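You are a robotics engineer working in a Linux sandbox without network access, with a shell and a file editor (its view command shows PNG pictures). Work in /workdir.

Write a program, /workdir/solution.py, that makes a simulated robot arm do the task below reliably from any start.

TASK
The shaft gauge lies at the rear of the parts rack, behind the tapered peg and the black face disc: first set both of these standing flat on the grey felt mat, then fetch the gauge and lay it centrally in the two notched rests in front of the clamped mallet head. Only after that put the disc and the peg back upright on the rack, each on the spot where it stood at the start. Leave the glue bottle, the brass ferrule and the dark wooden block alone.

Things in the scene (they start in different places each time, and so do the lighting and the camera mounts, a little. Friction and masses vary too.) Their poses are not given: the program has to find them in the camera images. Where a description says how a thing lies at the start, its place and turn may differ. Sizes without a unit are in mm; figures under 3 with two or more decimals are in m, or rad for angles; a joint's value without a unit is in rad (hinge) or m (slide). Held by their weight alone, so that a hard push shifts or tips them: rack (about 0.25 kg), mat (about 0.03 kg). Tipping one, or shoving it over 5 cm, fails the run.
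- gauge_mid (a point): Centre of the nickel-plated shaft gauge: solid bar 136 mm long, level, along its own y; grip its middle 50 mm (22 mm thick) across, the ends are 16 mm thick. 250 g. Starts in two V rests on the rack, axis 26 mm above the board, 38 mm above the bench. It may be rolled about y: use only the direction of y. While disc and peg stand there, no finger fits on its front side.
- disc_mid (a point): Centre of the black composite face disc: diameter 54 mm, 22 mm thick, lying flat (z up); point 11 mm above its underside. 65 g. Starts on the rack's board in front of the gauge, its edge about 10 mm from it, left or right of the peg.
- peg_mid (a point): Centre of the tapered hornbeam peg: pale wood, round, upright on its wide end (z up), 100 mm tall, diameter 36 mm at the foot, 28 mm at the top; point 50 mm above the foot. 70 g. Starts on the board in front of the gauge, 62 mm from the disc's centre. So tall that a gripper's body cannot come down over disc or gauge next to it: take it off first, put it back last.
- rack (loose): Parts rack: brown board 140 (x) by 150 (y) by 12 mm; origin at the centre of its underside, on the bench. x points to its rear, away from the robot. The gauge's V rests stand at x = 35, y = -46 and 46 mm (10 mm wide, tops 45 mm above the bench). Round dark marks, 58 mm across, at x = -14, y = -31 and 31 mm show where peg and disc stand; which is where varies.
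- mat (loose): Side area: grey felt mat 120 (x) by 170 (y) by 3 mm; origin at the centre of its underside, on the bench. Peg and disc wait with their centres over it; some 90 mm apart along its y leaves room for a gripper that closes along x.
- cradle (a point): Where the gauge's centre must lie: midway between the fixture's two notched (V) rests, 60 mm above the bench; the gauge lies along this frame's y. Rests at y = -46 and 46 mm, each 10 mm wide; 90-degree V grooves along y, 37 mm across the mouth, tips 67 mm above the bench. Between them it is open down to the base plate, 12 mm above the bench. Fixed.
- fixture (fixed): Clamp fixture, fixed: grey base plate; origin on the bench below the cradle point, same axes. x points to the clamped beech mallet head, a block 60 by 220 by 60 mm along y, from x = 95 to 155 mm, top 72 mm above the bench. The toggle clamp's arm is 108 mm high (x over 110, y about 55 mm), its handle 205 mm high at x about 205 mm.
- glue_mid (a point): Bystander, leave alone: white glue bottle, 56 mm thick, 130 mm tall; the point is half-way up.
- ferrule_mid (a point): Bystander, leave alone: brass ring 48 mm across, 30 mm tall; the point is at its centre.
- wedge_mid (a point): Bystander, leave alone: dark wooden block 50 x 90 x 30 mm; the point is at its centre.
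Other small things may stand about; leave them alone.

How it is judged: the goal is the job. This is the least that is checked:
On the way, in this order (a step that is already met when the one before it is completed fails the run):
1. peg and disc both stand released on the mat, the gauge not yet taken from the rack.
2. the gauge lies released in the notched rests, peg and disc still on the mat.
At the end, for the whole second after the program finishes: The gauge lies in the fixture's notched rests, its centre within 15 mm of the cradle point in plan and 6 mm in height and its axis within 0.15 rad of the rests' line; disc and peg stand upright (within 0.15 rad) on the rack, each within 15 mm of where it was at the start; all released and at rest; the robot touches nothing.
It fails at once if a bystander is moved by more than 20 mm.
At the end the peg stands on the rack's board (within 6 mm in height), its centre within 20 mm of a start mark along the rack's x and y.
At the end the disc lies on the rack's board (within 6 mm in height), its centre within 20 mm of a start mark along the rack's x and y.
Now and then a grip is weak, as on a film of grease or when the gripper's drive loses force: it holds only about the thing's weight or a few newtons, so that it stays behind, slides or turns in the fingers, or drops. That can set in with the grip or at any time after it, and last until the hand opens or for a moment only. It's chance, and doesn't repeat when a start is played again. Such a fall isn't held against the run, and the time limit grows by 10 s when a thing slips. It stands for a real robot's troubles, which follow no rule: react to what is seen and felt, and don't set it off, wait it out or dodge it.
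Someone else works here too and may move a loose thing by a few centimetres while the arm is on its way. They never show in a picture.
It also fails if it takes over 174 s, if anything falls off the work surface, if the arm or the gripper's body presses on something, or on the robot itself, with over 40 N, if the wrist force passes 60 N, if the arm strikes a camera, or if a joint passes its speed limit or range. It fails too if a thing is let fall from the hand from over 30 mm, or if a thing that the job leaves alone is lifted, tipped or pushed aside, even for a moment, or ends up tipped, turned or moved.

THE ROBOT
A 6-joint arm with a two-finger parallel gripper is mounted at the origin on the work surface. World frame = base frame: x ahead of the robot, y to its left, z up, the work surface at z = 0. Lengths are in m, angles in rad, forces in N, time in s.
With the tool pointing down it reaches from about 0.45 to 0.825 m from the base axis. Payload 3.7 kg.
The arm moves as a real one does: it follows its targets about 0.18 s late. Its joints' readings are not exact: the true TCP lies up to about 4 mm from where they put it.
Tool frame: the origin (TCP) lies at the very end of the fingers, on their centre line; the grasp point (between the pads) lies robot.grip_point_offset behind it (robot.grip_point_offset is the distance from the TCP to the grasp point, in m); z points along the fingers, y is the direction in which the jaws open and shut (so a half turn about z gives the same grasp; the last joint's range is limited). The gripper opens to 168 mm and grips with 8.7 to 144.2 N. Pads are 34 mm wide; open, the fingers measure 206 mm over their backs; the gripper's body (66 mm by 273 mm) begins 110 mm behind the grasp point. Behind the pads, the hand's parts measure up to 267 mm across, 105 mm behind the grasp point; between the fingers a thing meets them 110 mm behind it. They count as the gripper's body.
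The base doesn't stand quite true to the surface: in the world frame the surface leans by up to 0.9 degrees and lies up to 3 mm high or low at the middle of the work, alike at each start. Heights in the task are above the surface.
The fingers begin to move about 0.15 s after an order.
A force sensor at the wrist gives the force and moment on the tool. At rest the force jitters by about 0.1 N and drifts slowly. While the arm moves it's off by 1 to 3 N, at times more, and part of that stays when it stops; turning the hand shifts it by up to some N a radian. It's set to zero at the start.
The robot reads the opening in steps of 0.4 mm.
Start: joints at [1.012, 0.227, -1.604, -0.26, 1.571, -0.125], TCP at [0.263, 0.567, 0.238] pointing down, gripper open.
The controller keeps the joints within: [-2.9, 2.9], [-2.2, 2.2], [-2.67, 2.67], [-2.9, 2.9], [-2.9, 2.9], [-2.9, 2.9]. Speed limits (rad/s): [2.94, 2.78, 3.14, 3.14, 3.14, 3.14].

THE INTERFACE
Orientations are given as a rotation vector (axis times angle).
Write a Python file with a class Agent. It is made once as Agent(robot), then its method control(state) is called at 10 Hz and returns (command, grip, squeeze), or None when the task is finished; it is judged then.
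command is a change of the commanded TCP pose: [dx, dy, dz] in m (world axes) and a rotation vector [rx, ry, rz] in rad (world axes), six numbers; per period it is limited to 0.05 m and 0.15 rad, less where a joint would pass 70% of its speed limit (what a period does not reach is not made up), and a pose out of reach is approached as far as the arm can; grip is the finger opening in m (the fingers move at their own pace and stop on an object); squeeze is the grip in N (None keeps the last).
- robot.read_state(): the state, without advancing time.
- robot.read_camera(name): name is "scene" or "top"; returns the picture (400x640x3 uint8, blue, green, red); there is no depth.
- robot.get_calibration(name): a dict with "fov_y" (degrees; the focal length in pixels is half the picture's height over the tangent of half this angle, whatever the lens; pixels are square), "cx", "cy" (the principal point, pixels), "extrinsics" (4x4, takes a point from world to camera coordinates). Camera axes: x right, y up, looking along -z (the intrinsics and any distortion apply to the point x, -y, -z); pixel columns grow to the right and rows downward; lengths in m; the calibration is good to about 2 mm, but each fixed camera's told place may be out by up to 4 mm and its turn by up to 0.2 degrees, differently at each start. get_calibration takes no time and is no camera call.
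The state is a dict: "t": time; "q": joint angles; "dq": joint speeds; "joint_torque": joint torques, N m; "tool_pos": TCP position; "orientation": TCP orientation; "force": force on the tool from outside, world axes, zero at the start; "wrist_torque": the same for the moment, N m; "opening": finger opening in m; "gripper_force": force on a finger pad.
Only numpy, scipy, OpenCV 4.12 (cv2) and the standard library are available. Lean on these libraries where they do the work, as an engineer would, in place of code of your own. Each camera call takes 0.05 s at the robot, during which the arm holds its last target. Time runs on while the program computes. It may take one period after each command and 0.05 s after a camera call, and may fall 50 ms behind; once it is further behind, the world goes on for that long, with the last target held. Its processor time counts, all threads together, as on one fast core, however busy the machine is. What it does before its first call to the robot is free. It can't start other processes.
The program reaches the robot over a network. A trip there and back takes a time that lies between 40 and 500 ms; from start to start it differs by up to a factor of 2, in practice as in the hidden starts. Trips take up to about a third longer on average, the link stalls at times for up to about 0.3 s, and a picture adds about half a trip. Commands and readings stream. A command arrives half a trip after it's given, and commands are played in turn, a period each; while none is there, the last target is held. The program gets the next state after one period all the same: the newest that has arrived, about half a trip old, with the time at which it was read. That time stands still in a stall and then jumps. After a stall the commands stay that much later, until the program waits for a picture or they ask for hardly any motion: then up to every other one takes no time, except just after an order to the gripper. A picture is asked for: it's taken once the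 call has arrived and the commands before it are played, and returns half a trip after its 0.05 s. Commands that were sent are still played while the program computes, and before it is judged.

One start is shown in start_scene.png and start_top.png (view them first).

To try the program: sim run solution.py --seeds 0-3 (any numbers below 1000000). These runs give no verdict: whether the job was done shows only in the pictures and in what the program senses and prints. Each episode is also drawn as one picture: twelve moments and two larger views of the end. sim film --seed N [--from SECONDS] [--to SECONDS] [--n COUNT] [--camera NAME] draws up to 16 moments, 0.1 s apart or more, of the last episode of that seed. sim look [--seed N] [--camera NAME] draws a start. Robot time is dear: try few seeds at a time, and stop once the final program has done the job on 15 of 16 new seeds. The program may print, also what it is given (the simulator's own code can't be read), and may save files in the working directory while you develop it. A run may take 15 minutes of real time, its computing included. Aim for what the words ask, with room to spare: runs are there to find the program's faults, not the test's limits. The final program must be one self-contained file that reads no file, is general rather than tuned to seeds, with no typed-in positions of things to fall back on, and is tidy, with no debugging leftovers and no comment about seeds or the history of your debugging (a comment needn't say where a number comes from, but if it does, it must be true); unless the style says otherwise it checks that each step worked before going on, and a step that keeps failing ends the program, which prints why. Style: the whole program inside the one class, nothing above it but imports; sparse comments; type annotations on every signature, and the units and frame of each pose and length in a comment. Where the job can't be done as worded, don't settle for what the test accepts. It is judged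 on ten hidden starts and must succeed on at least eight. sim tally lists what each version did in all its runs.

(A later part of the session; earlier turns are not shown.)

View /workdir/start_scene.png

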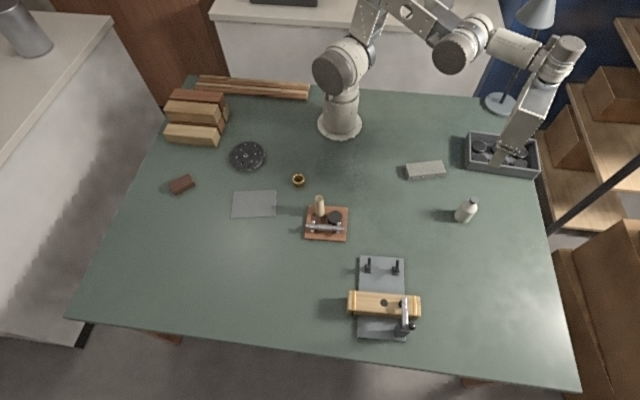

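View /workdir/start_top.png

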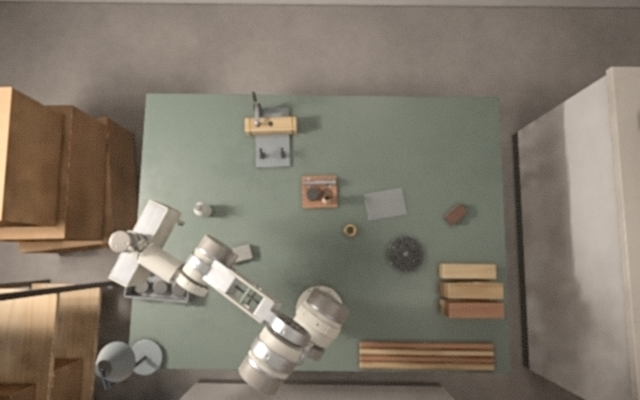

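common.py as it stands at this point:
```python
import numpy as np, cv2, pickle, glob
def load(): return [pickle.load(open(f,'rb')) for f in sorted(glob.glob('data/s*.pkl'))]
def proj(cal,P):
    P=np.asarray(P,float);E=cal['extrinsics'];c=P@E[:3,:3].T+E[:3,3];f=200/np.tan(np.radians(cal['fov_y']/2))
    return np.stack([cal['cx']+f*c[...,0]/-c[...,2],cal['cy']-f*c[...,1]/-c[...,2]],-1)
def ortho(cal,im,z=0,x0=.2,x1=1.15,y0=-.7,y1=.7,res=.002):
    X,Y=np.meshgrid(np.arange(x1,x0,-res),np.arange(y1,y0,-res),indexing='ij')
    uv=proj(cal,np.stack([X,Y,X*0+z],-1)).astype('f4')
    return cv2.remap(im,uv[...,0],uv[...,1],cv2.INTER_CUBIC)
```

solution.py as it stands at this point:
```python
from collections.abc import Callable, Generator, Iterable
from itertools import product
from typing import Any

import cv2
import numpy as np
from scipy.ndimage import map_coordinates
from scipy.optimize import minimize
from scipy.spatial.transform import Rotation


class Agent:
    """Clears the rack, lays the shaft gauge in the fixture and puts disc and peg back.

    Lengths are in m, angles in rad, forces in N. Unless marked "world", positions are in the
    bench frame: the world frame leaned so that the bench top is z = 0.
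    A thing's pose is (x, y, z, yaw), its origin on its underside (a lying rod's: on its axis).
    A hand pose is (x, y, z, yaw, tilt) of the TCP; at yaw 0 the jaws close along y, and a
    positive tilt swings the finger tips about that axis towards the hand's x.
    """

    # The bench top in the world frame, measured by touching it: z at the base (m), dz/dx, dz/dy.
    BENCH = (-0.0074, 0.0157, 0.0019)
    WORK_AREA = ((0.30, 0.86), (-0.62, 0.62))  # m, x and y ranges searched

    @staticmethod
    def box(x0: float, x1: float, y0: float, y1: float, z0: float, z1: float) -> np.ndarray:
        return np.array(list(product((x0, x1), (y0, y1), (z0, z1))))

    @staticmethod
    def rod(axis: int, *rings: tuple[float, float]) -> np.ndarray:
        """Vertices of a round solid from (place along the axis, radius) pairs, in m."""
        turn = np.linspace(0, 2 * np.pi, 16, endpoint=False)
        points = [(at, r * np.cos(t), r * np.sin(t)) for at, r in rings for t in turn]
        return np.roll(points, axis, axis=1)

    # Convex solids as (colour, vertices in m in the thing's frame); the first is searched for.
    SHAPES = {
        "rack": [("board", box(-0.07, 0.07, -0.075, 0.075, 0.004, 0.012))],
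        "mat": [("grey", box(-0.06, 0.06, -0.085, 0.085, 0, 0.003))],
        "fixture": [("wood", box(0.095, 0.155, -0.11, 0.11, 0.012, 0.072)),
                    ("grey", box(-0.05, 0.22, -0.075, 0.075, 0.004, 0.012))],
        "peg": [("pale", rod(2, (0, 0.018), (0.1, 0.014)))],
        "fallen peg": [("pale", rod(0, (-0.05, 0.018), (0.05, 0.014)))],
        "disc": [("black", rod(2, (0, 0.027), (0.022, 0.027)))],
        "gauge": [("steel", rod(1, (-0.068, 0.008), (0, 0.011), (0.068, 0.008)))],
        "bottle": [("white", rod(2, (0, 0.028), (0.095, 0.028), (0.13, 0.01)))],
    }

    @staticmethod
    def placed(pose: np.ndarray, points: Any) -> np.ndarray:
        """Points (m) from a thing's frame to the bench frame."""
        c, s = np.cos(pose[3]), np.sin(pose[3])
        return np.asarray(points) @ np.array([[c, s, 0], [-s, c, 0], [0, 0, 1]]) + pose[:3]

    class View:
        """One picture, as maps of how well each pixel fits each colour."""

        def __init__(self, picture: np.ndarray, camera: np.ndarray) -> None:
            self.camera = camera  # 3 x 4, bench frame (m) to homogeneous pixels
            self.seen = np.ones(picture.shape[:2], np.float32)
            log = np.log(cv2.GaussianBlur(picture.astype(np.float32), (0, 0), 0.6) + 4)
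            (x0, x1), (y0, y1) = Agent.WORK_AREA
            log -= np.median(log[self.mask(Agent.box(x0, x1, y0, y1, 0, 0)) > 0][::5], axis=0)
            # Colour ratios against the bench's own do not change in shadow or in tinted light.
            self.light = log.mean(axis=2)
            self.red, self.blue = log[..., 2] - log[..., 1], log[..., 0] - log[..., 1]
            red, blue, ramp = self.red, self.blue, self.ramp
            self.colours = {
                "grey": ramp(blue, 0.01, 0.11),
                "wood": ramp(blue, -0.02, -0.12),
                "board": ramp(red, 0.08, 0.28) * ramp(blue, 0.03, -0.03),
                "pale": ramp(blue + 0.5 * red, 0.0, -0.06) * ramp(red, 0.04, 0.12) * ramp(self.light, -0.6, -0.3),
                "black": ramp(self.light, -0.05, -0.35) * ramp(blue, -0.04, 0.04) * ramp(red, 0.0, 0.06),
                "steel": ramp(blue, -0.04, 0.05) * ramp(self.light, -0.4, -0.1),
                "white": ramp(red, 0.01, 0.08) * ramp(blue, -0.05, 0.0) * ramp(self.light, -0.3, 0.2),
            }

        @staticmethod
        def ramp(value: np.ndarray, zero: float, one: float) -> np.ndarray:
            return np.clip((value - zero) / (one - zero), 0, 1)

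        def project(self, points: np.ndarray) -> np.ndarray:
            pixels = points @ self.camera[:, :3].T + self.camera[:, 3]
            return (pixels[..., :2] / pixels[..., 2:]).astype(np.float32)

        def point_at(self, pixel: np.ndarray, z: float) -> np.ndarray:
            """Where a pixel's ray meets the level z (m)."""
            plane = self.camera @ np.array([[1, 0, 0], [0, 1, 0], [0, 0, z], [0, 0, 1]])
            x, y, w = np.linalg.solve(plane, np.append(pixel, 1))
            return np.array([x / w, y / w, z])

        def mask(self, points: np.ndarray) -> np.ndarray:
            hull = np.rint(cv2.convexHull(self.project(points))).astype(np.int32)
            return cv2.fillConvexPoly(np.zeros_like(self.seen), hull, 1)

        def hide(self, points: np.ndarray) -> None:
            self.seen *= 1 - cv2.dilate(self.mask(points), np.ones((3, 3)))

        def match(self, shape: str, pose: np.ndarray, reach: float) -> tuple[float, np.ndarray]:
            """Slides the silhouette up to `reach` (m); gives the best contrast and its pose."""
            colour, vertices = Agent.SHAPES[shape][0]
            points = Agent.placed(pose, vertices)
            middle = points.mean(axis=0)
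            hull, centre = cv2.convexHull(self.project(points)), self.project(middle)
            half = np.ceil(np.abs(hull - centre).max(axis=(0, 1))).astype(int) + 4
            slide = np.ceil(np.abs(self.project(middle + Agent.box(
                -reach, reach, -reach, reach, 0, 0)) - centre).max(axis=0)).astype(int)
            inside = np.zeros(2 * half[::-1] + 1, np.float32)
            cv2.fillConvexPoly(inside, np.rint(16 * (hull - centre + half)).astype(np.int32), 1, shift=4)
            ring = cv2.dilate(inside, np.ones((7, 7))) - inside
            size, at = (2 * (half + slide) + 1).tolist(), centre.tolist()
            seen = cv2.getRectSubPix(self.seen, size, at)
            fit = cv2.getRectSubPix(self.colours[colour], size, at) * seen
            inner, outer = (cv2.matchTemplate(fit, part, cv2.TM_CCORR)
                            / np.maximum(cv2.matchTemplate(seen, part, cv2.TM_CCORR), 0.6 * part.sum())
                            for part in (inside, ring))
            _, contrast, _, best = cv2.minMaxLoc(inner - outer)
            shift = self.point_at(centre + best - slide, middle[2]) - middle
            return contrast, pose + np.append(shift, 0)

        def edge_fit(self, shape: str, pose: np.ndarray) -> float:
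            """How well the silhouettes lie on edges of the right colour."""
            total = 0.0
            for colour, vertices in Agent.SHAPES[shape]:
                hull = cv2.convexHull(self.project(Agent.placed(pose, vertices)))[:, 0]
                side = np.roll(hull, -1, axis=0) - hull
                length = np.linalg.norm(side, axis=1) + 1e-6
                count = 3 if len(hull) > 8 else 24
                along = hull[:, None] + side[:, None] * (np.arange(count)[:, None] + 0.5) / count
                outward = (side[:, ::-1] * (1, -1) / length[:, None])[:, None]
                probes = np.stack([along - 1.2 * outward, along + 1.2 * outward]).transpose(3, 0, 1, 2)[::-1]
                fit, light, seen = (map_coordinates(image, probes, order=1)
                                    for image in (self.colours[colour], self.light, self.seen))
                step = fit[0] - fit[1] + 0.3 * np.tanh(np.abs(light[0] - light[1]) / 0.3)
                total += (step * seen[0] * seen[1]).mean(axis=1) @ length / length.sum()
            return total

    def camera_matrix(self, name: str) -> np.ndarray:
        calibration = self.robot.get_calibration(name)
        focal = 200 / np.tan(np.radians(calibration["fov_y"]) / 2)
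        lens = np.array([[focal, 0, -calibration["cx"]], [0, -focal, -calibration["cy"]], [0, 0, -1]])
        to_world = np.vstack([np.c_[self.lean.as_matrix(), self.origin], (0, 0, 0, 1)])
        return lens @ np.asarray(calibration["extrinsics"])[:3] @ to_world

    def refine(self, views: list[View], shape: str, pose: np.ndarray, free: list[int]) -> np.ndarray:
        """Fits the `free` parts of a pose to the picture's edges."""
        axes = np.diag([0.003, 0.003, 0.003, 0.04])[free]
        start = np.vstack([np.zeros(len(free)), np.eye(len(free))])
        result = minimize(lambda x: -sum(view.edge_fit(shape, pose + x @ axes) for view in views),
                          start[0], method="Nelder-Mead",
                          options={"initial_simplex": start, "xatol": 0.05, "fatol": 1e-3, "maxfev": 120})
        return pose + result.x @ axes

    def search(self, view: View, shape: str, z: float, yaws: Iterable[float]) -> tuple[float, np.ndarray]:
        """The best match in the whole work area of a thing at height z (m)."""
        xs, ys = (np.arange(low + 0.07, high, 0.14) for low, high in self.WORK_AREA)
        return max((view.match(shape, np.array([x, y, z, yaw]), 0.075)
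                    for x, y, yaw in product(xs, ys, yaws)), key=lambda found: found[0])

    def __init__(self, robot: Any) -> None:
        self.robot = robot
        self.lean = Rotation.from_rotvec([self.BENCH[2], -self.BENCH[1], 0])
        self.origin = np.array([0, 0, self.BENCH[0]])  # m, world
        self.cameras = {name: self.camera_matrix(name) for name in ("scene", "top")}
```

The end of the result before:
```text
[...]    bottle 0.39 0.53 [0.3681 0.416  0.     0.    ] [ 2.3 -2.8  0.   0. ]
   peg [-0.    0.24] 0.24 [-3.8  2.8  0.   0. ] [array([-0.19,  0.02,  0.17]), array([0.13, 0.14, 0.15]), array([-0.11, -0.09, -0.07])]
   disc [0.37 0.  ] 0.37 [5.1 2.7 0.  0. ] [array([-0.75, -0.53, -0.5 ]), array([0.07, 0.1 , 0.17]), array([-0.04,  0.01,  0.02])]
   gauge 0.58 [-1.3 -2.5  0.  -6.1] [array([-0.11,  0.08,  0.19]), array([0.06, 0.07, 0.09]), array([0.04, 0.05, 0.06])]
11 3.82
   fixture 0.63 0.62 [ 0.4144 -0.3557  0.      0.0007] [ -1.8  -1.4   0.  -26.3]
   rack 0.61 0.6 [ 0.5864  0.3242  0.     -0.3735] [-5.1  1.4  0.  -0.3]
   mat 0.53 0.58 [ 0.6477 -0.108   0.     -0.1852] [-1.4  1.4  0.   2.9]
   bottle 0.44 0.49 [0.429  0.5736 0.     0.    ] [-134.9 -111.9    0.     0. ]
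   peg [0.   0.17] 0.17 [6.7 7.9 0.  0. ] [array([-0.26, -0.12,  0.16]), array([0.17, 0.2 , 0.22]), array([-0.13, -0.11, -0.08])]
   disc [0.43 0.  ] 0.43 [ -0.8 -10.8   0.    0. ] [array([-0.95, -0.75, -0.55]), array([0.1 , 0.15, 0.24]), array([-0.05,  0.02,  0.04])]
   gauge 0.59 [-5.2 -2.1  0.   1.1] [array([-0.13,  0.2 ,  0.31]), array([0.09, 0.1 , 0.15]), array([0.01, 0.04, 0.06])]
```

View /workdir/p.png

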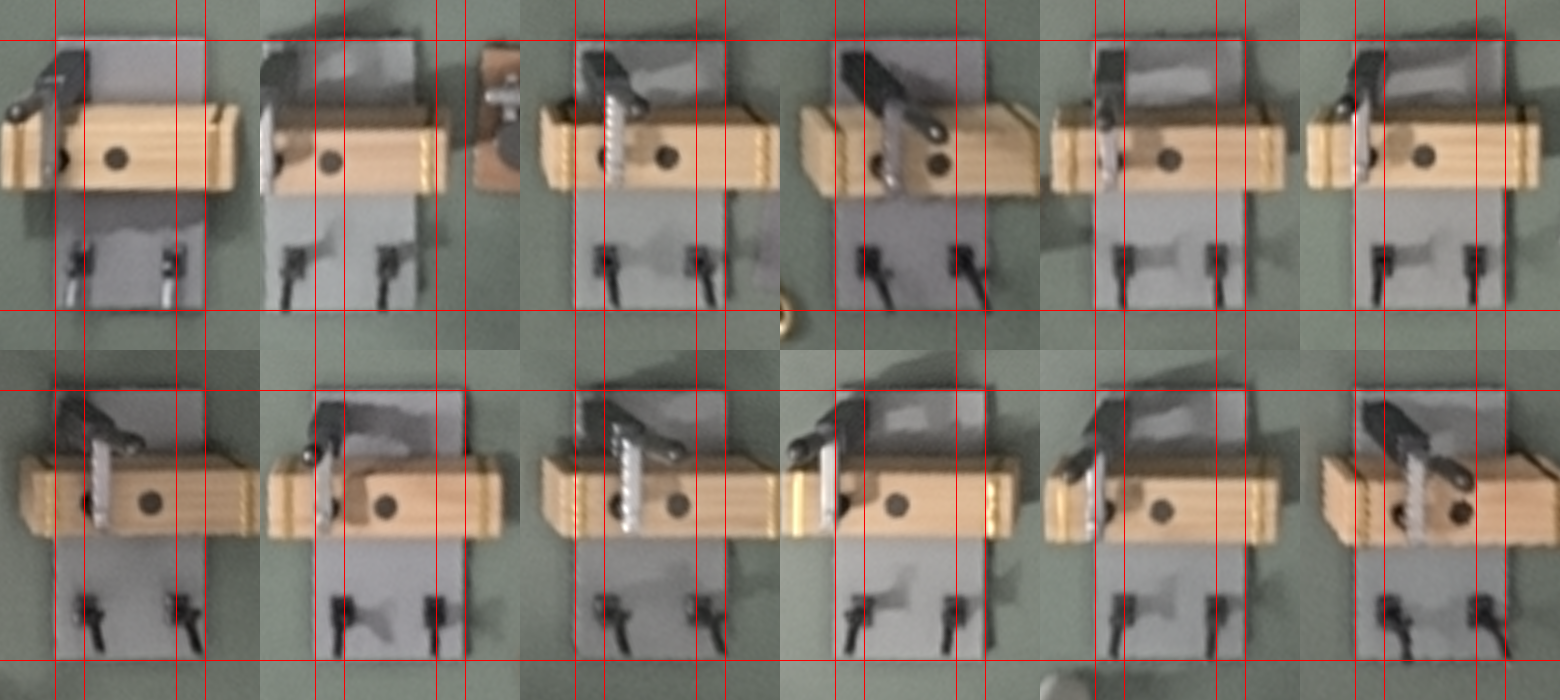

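```bash
cd /workdir; cat > t2.py <<'E'
from common import *
from solution import Agent as A
class Rb:
    def __init__(s,d):s.d=d
    def get_calibration(s,n):return s.d['cal_'+n]
D=load();rows=[]
RK=[[.5638,-.3027,0,.2256],[.5687,.118,0,-.2084],[.4539,.33,0,.0176],[.4831,.0372,0,.0031],[.5215,.3395,0,-.4779],[.3838,-.3466,0,.0073],[.4517,-.0783,0,.0806],[.4546,-.0003,0,.1893],[.5133,.3178,0,.3216],[.6221,-.0935,0,-.2072],[.4349,-.073,0,-.1578],[.5864,.3242,0,-.3735]]
side=[1,-1,1,1,-1,-1,-1,-1,1,-1,1,1]
for i in(0,1,2,5,7,11):
    d=D[i];a=A(Rb(d));v=A.View(d['scene'][0],a.cameras['scene']);rk=np.array(RK[i])
    c=v.project(rk[:3]+[0,0,.03]);o=np.rint(c-28).astype(int);S=5
    def crop(im):
        if im.ndim==2: im=cv2.cvtColor((im.clip(0,1)*255).astype('u1'),cv2.COLOR_GRAY2BGR)
        im=cv2.resize(im[o[1]:o[1]+56,o[0]:o[0]+56],None,fx=S,fy=S,interpolation=cv2.INTER_NEAREST)
        for sh,p in(('rack',rk),('peg',np.r_[A.placed(rk,(-.014,.031*side[i],.012)),0]),('disc',np.r_[A.placed(rk,(-.014,-.031*side[i],.012)),0]),('gauge',np.r_[A.placed(rk,(.035,0,.038)),rk[3]])):
            h=cv2.convexHull(v.project(A.placed(p,A.SHAPES[sh][0][1])))
            cv2.polylines(im,[np.rint((h-o+.5)*S).astype('i4')],True,(0,255,0))
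        return im
    rows.append(np.hstack([crop(x) for x in(d['scene'][0],v.red*2.5,v.blue*3+.6,v.colours['pale'],v.colours['black'],v.colours['steel'])]))
cv2.imwrite('p.png',np.vstack(rows))
E
python3 t2.py
```

View /workdir/p.png

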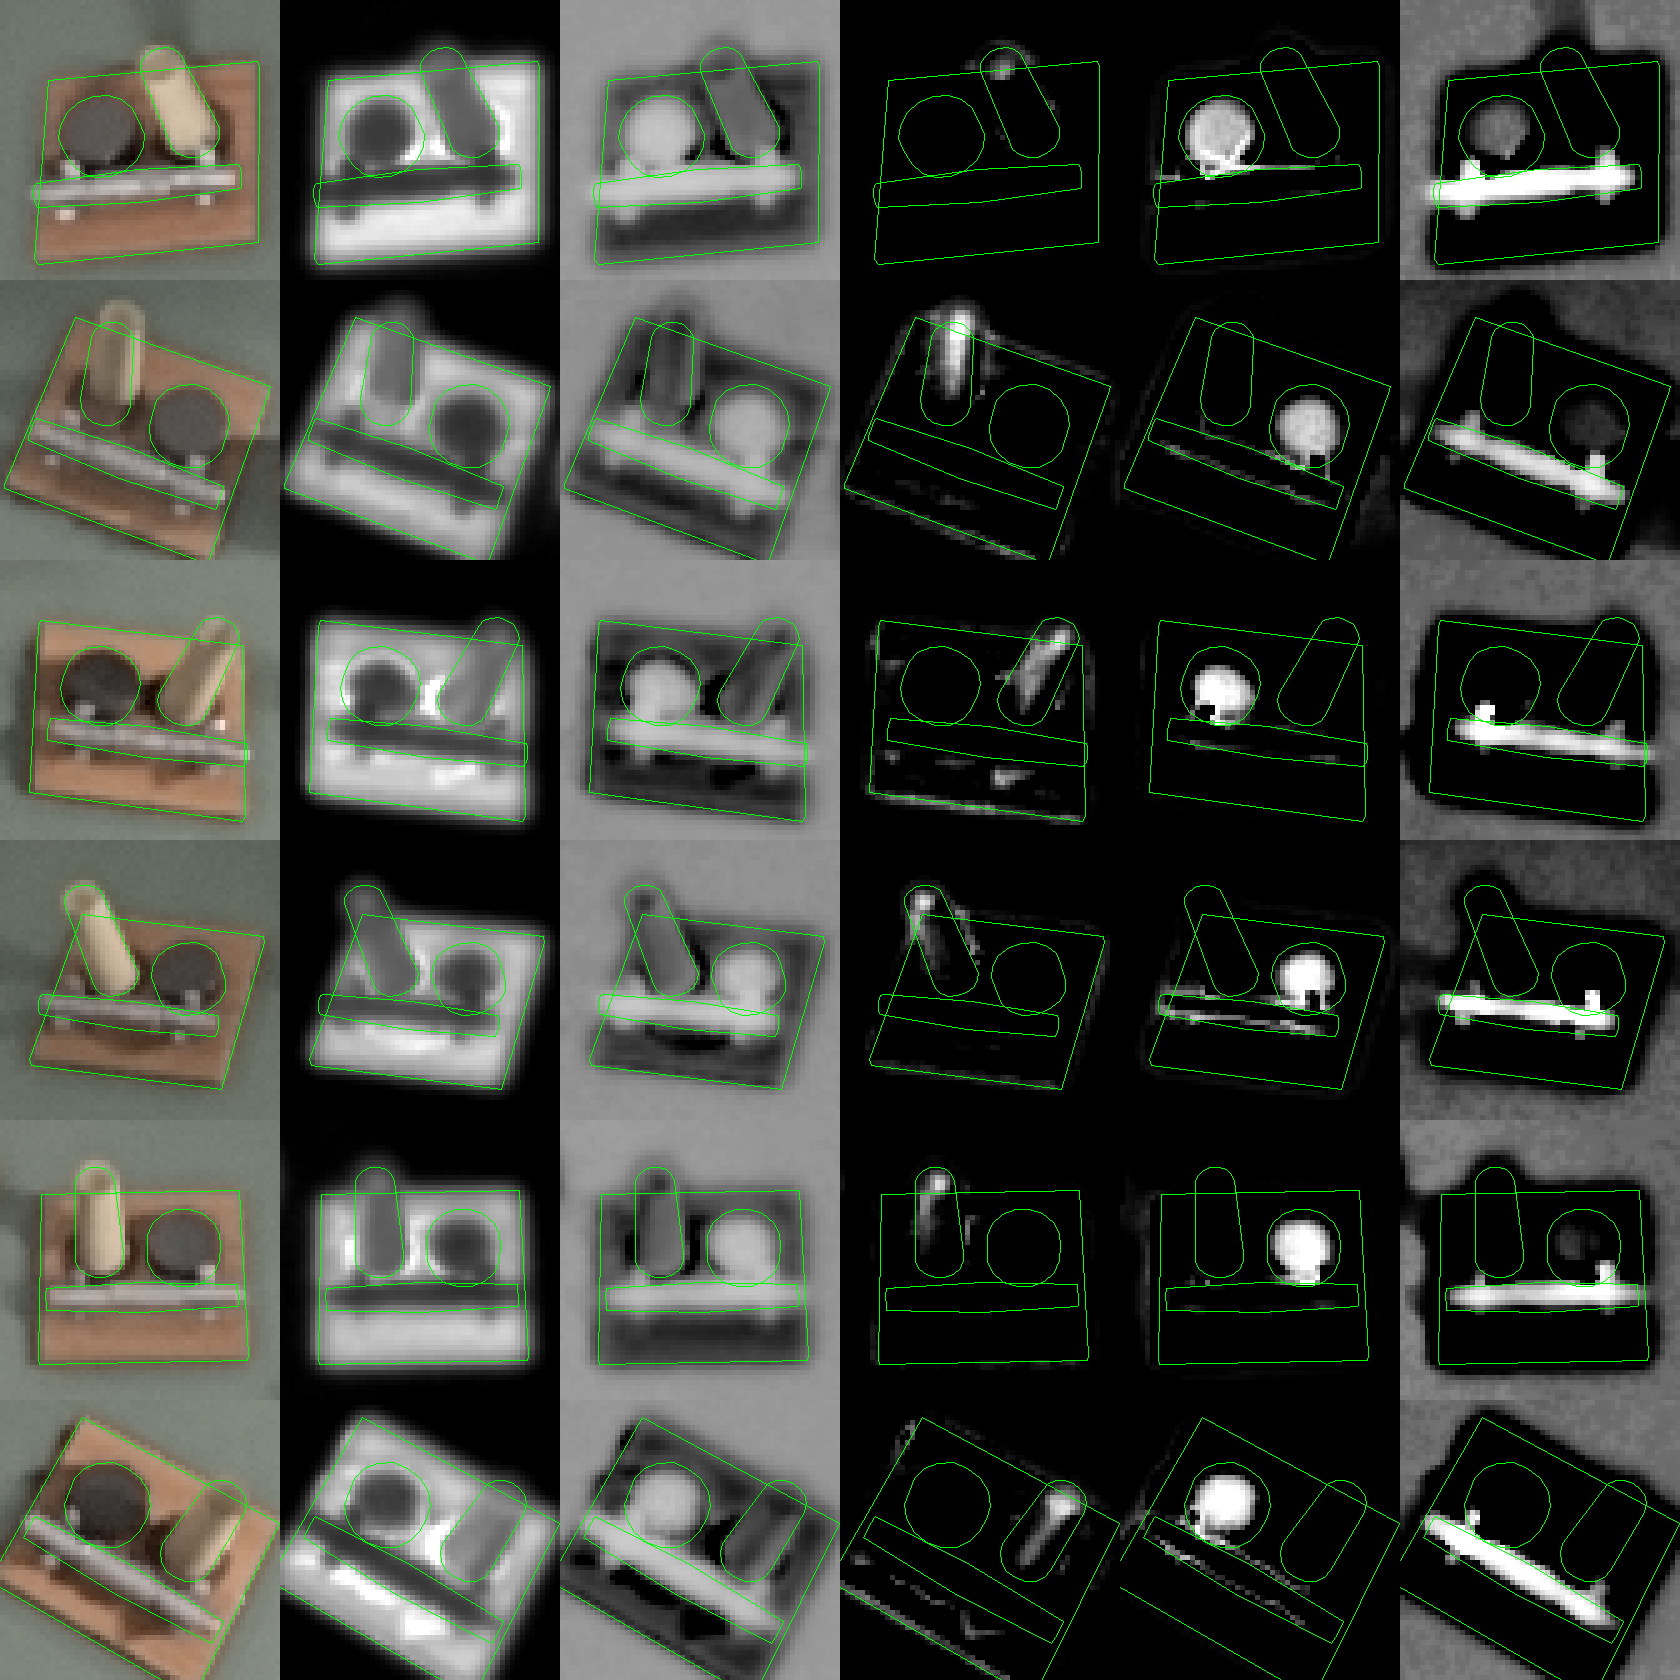

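```bash
cd /workdir; python3 - <<'E'
s=open('solution.py').read()
a=s.index("            log = np.log(cv2.Gauss");b=s.index("        @staticmethod\n        def ramp")
s=s[:a]+'''            area = self.mask(Agent.box(*Agent.WORK_AREA[0], *Agent.WORK_AREA[1], 0, 0)) > 0
            bgr = (picture + np.float32(4)) / np.median(picture[area][::5] + np.float32(4), axis=0)
            # Colour ratios against the bench's own do not change in shadow or in tinted light.
            grey = cv2.cvtColor(bgr, cv2.COLOR_BGR2GRAY)
            soft = cv2.GaussianBlur(grey, (0, 0), 1.3)
            red, blue = (cv2.GaussianBlur(bgr[..., i] - bgr[..., 1], (0, 0), 0.5) / soft for i in (2, 0))
            self.light = light = np.log(grey)
            self.red, self.blue = red, blue
            ramp = self.ramp
            pale = ramp(red, 0.02, 0.13) * ramp(red, 0.33, 0.19) * ramp(blue, 0.02, -0.07)
            self.colours = {
                "grey": ramp(blue, 0.01, 0.11),
                "wood": ramp(blue, 0.0, -0.12),
                "board": ramp(red, 0.04, 0.30) * ramp(blue, 0.05, 0.0),
                "pale": cv2.morphologyEx(pale * ramp(light, -0.7, -0.3), cv2.MORPH_OPEN, np.ones((3, 3))),
                "black": ramp(light, 0.0, -0.3) * ramp(blue, -0.12, 0.0) * ramp(red, 0.02, 0.07) * ramp(red, 0.36, 0.18),
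                "steel": ramp(blue, -0.06, 0.04) * ramp(light, -0.5, -0.1),
                "white": ramp(red, 0.01, 0.08) * ramp(blue, -0.05, 0.0) * ramp(light, -0.3, 0.2),
            }

'''+s[b:]
a=s.index("                probes = np");b=s.index("            return total")
s=s[:a]+'''                probes = (along + np.multiply.outer((-2, -0.8, 0.8, 2), outward)).transpose(3, 0, 1, 2)[::-1]
                fit, light, seen = (map_coordinates(image, probes, order=1)
                                    for image in (self.colours[colour], self.light, self.seen))
                step = (fit[0] + fit[1] - fit[2] - fit[3]) / 2 + 0.3 * np.tanh(np.abs(light[1] - light[2]) / 0.3)
                total += (step * seen.min(axis=0)).mean(axis=1) @ length / length.sum()
'''+s[b:]
open('solution.py','w').write(s)
E
cat > t2.py <<'E'
from common import *
from solution import Agent as A
np.set_printoptions(precision=2,suppress=True,linewidth=200)
class Rb:
    def __init__(s,d):s.d=d
    def get_calibration(s,n):return s.d['cal_'+n]
D=load();rows=[]
RK=[[.5638,-.3027,0,.2256],[.5687,.118,0,-.2084],[.4539,.33,0,.0176],[.4831,.0372,0,.0031],[.5215,.3395,0,-.4779],[.3838,-.3466,0,.0073],[.4517,-.0783,0,.0806],[.4546,-.0003,0,.1893],[.5133,.3178,0,.3216],[.6221,-.0935,0,-.2072],[.4349,-.073,0,-.1578],[.5864,.3242,0,-.3735]]
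side=[1,-1,1,1,-1,-1,-1,-1,1,-1,1,1]
for i in range(12):
    d=D[i];a=A(Rb(d));v=A.View(d['scene'][0],a.cameras['scene']);rk=a.refine([v],'rack',np.array(RK[i]),[0,1,3])
    c=v.project(rk[:3]+[0,0,.03]);o=np.rint(c-28).astype(int);S=5
    P={'rack':rk};out=[]
    for sh,p in(('peg',np.r_[A.placed(rk,(-.014,.031*side[i],.012)),0]),('disc',np.r_[A.placed(rk,(-.014,-.031*side[i],.012)),0]),('gauge',np.r_[A.placed(rk,(.035,0,.038)),rk[3]])):
        sc,q=v.match(sh,p,.04);r=a.refine([v],sh,q,[0,1]);P[sh]=r
        loc=lambda q:A.placed(np.array([0,0,0,-rk[3]]),q[:3]-p[:3])[:2]*1000
        out+=[sh,round(sc,2),loc(q).round(),loc(r).round(1)]
    print(i,*out)
    def crop(im):
        if im.ndim==2: im=cv2.cvtColor((im.clip(0,1)*255).astype('u1'),cv2.COLOR_GRAY2BGR)
        im=cv2.resize(im[o[1]:o[1]+56,o[0]:o[0]+56],None,fx=S,fy=S,interpolation=cv2.INTER_CUBIC)
        for sh,p in P.items():
            h=cv2.convexHull(v.project(A.placed(p,A.SHAPES[sh][0][1])))
            cv2.polylines(im,[np.rint((h-o+.5)*S).astype('i4')],True,(0,255,0))
        return im
    rows.append(np.hstack([crop(x) for x in(d['scene'][0],v.colours['pale'],v.colours['black'])]))
cv2.imwrite('p.png',np.hstack([np.vstack(rows[:6]),np.vstack(rows[6:])]))
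E
python3 t2.py
```

View /workdir/p.png

```text
0 peg 0.72 [-0.  0.] [-1.3 -0.8] disc 0.62 [4. 4.] [1.1 0.5] gauge 0.59 [-1. -7.] [-0.9 -1. ]
1 peg 0.67 [-17.   1.] [-16.3   0.2] disc 0.66 [ 5. -2.] [ 5.8 -0.3] gauge 0.56 [-1.  3.] [-0.1  1. ]
2 peg 0.6 [ 4. -0.] [ 4.3 -0. ] disc 0.54 [4. 0.] [ 7.1 -1.1] gauge 0.51 [-0.  3.] [-1.  2.]
3 peg 0.66 [-17.   5.] [-18.6   3.9] disc 0.59 [-0.  0.] [1.2 0.8] gauge 0.57 [-1.  3.] [-0.5  1.4]
4 peg 0.65 [3. 2.] [6.7 2.2] disc 0.59 [ 2. -3.] [ 4.3 -2.1] gauge 0.58 [ 0. -0.] [-0.4  0.8]
5 peg 0.68 [-0. -0.] [-2.  -1.4] disc 0.52 [-4. -5.] [-1.1 -1.5] gauge 0.53 [-4. -1.] [-4.2 -2. ]
6 peg 0.62 [4. 0.] [6.  1.4] disc 0.59 [ 0. -4.] [ 4.1 -1.1] gauge 0.63 [-0.  0.] [-0.5 -0.2]
7 peg 0.66 [-0. -0.] [-1.   1.6] disc 0.66 [-0. -4.] [ 1.1 -1.4] gauge 0.55 [0. 0.] [-1.9  1.3]
8 peg 0.54 [1. 3.] [-1.9  6.1] disc 0.58 [ 7. -2.] [ 7.  -1.3] gauge 0.58 [1. 3.] [-0.3  1.3]
9 peg 0.63 [-19. -12.] [-17.4 -11.5] disc 0.59 [ 4. -2.] [ 4.9 -1.4] gauge 0.45 [-2. -4.] [-1.8  0.3]
10 peg 0.63 [ 0. -0.] [-1.  -1.2] disc 0.49 [-0.  0.] [3.4 0.5] gauge 0.58 [ 0. -0.] [ 0.2 -1.2]
11 peg 0.58 [-2.  3.] [-0.6  2.2] disc 0.6 [ 5. -1.] [ 6.7 -3.1] gauge 0.63 [-1. -4.] [ 0.  -4.7]
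```

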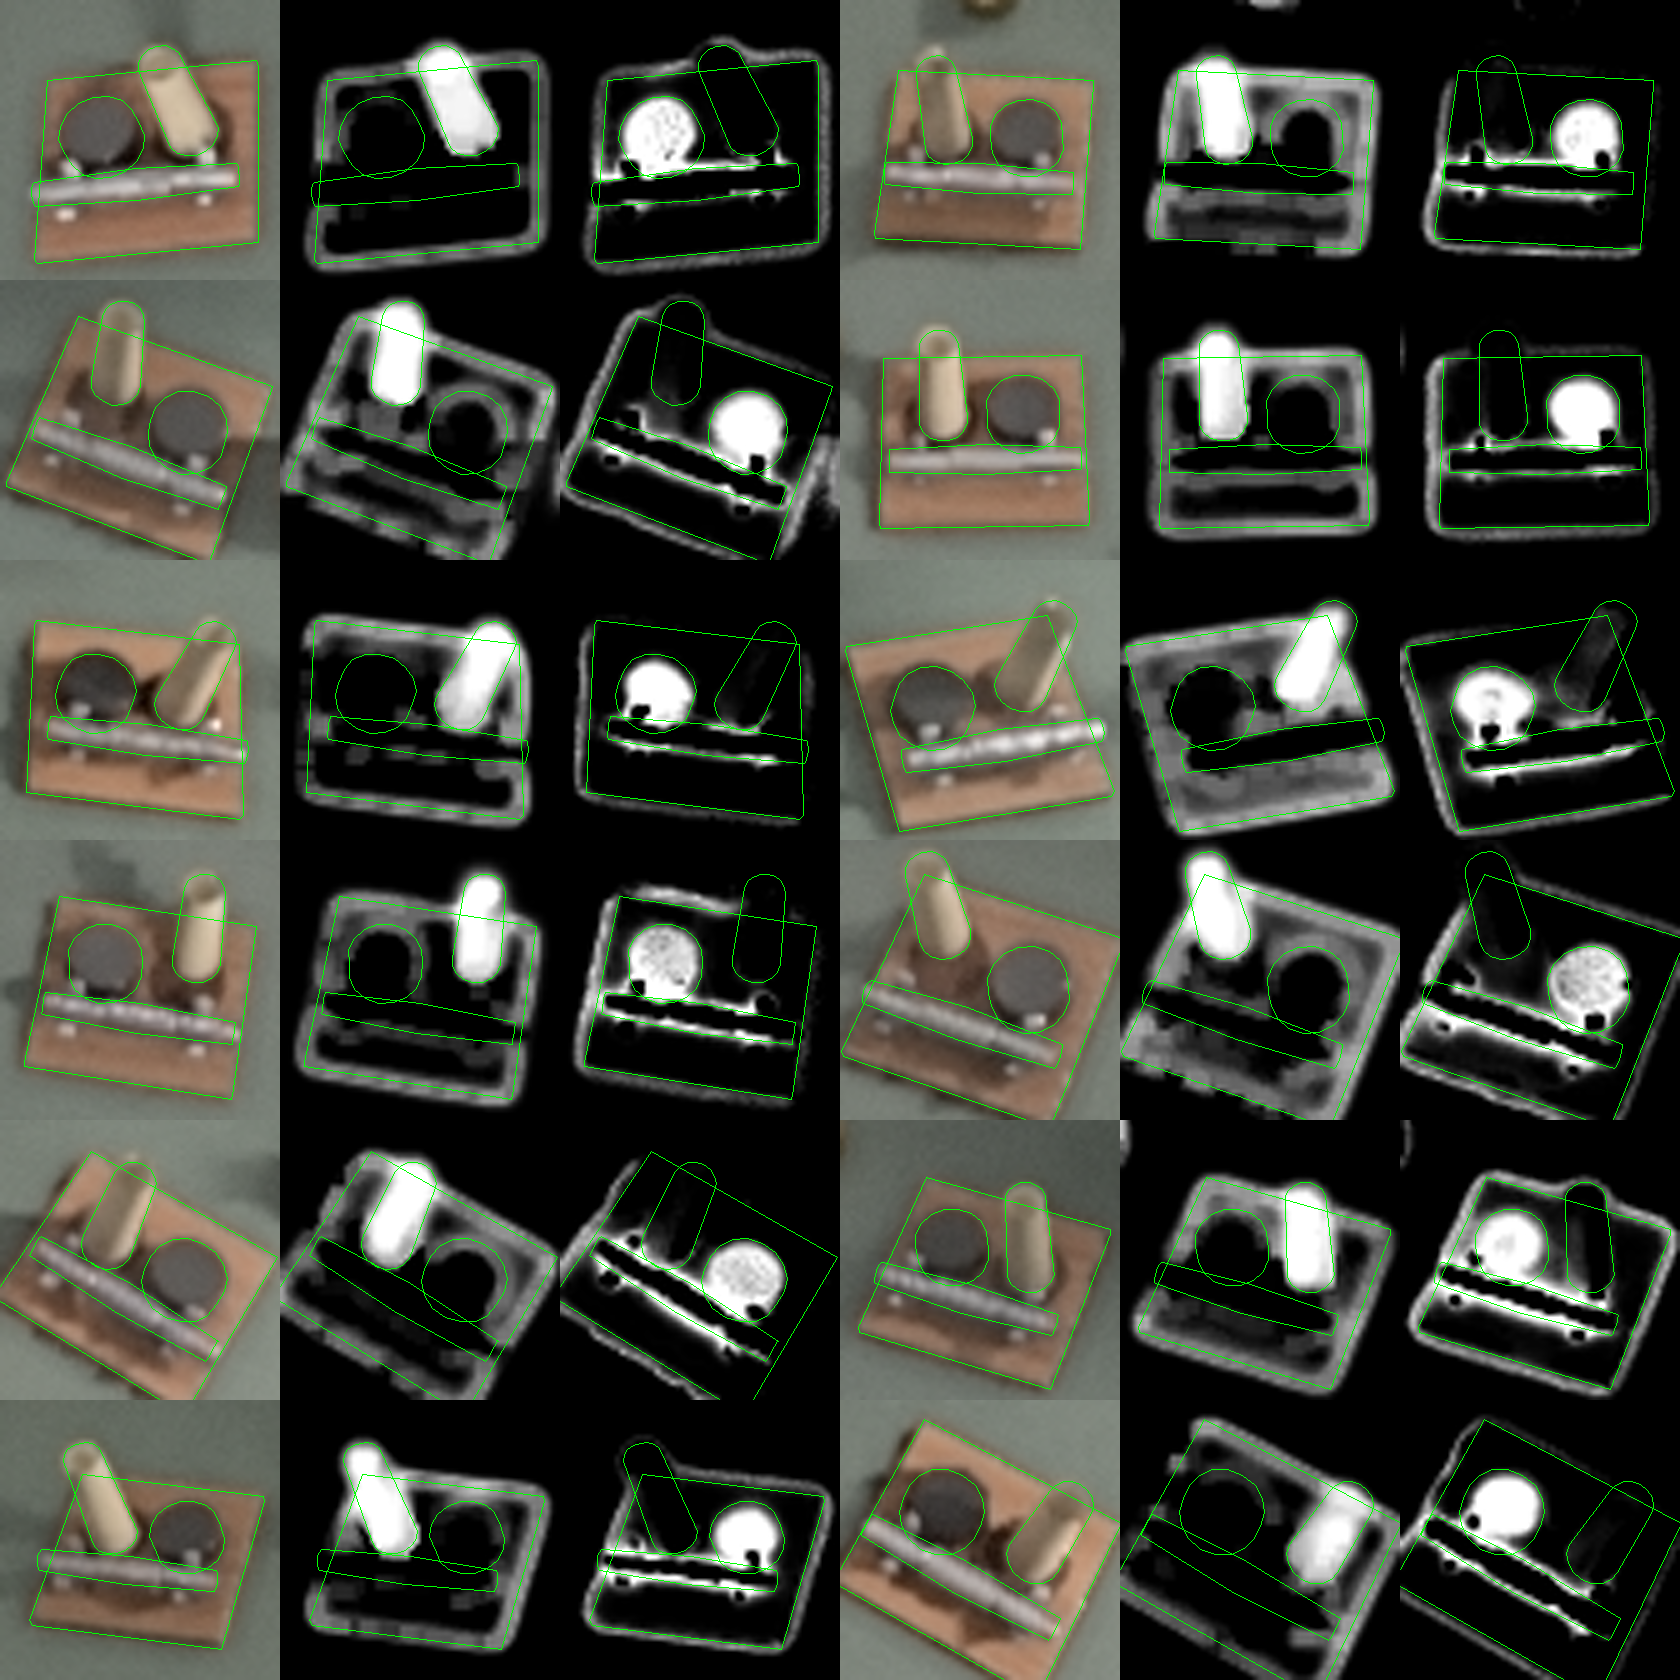

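```bash
cd /workdir; sim look --seed 0 --camera scene; python3 -c "
from common import *
import os
f=sorted(glob.glob('pics/look*'),key=os.path.getmtime)[-1];im=cv2.imread(f);print(im.shape)
d=load()[1]
c=lambda x:cv2.resize(x[205:275,310:385],None,fx=8,fy=8,interpolation=cv2.INTER_CUBIC)
log,pics=pickle.load(open('probe.pkl','rb'))
cv2.imwrite('p.png',np.hstack([c(cv2.resize(im,(640,400))),c(d['scene'][0]),c(pics[4][0])]))"
```

View /workdir/p.png

```text
picture: /workdir/pics/look_2.png
(400, 640, 3)
```

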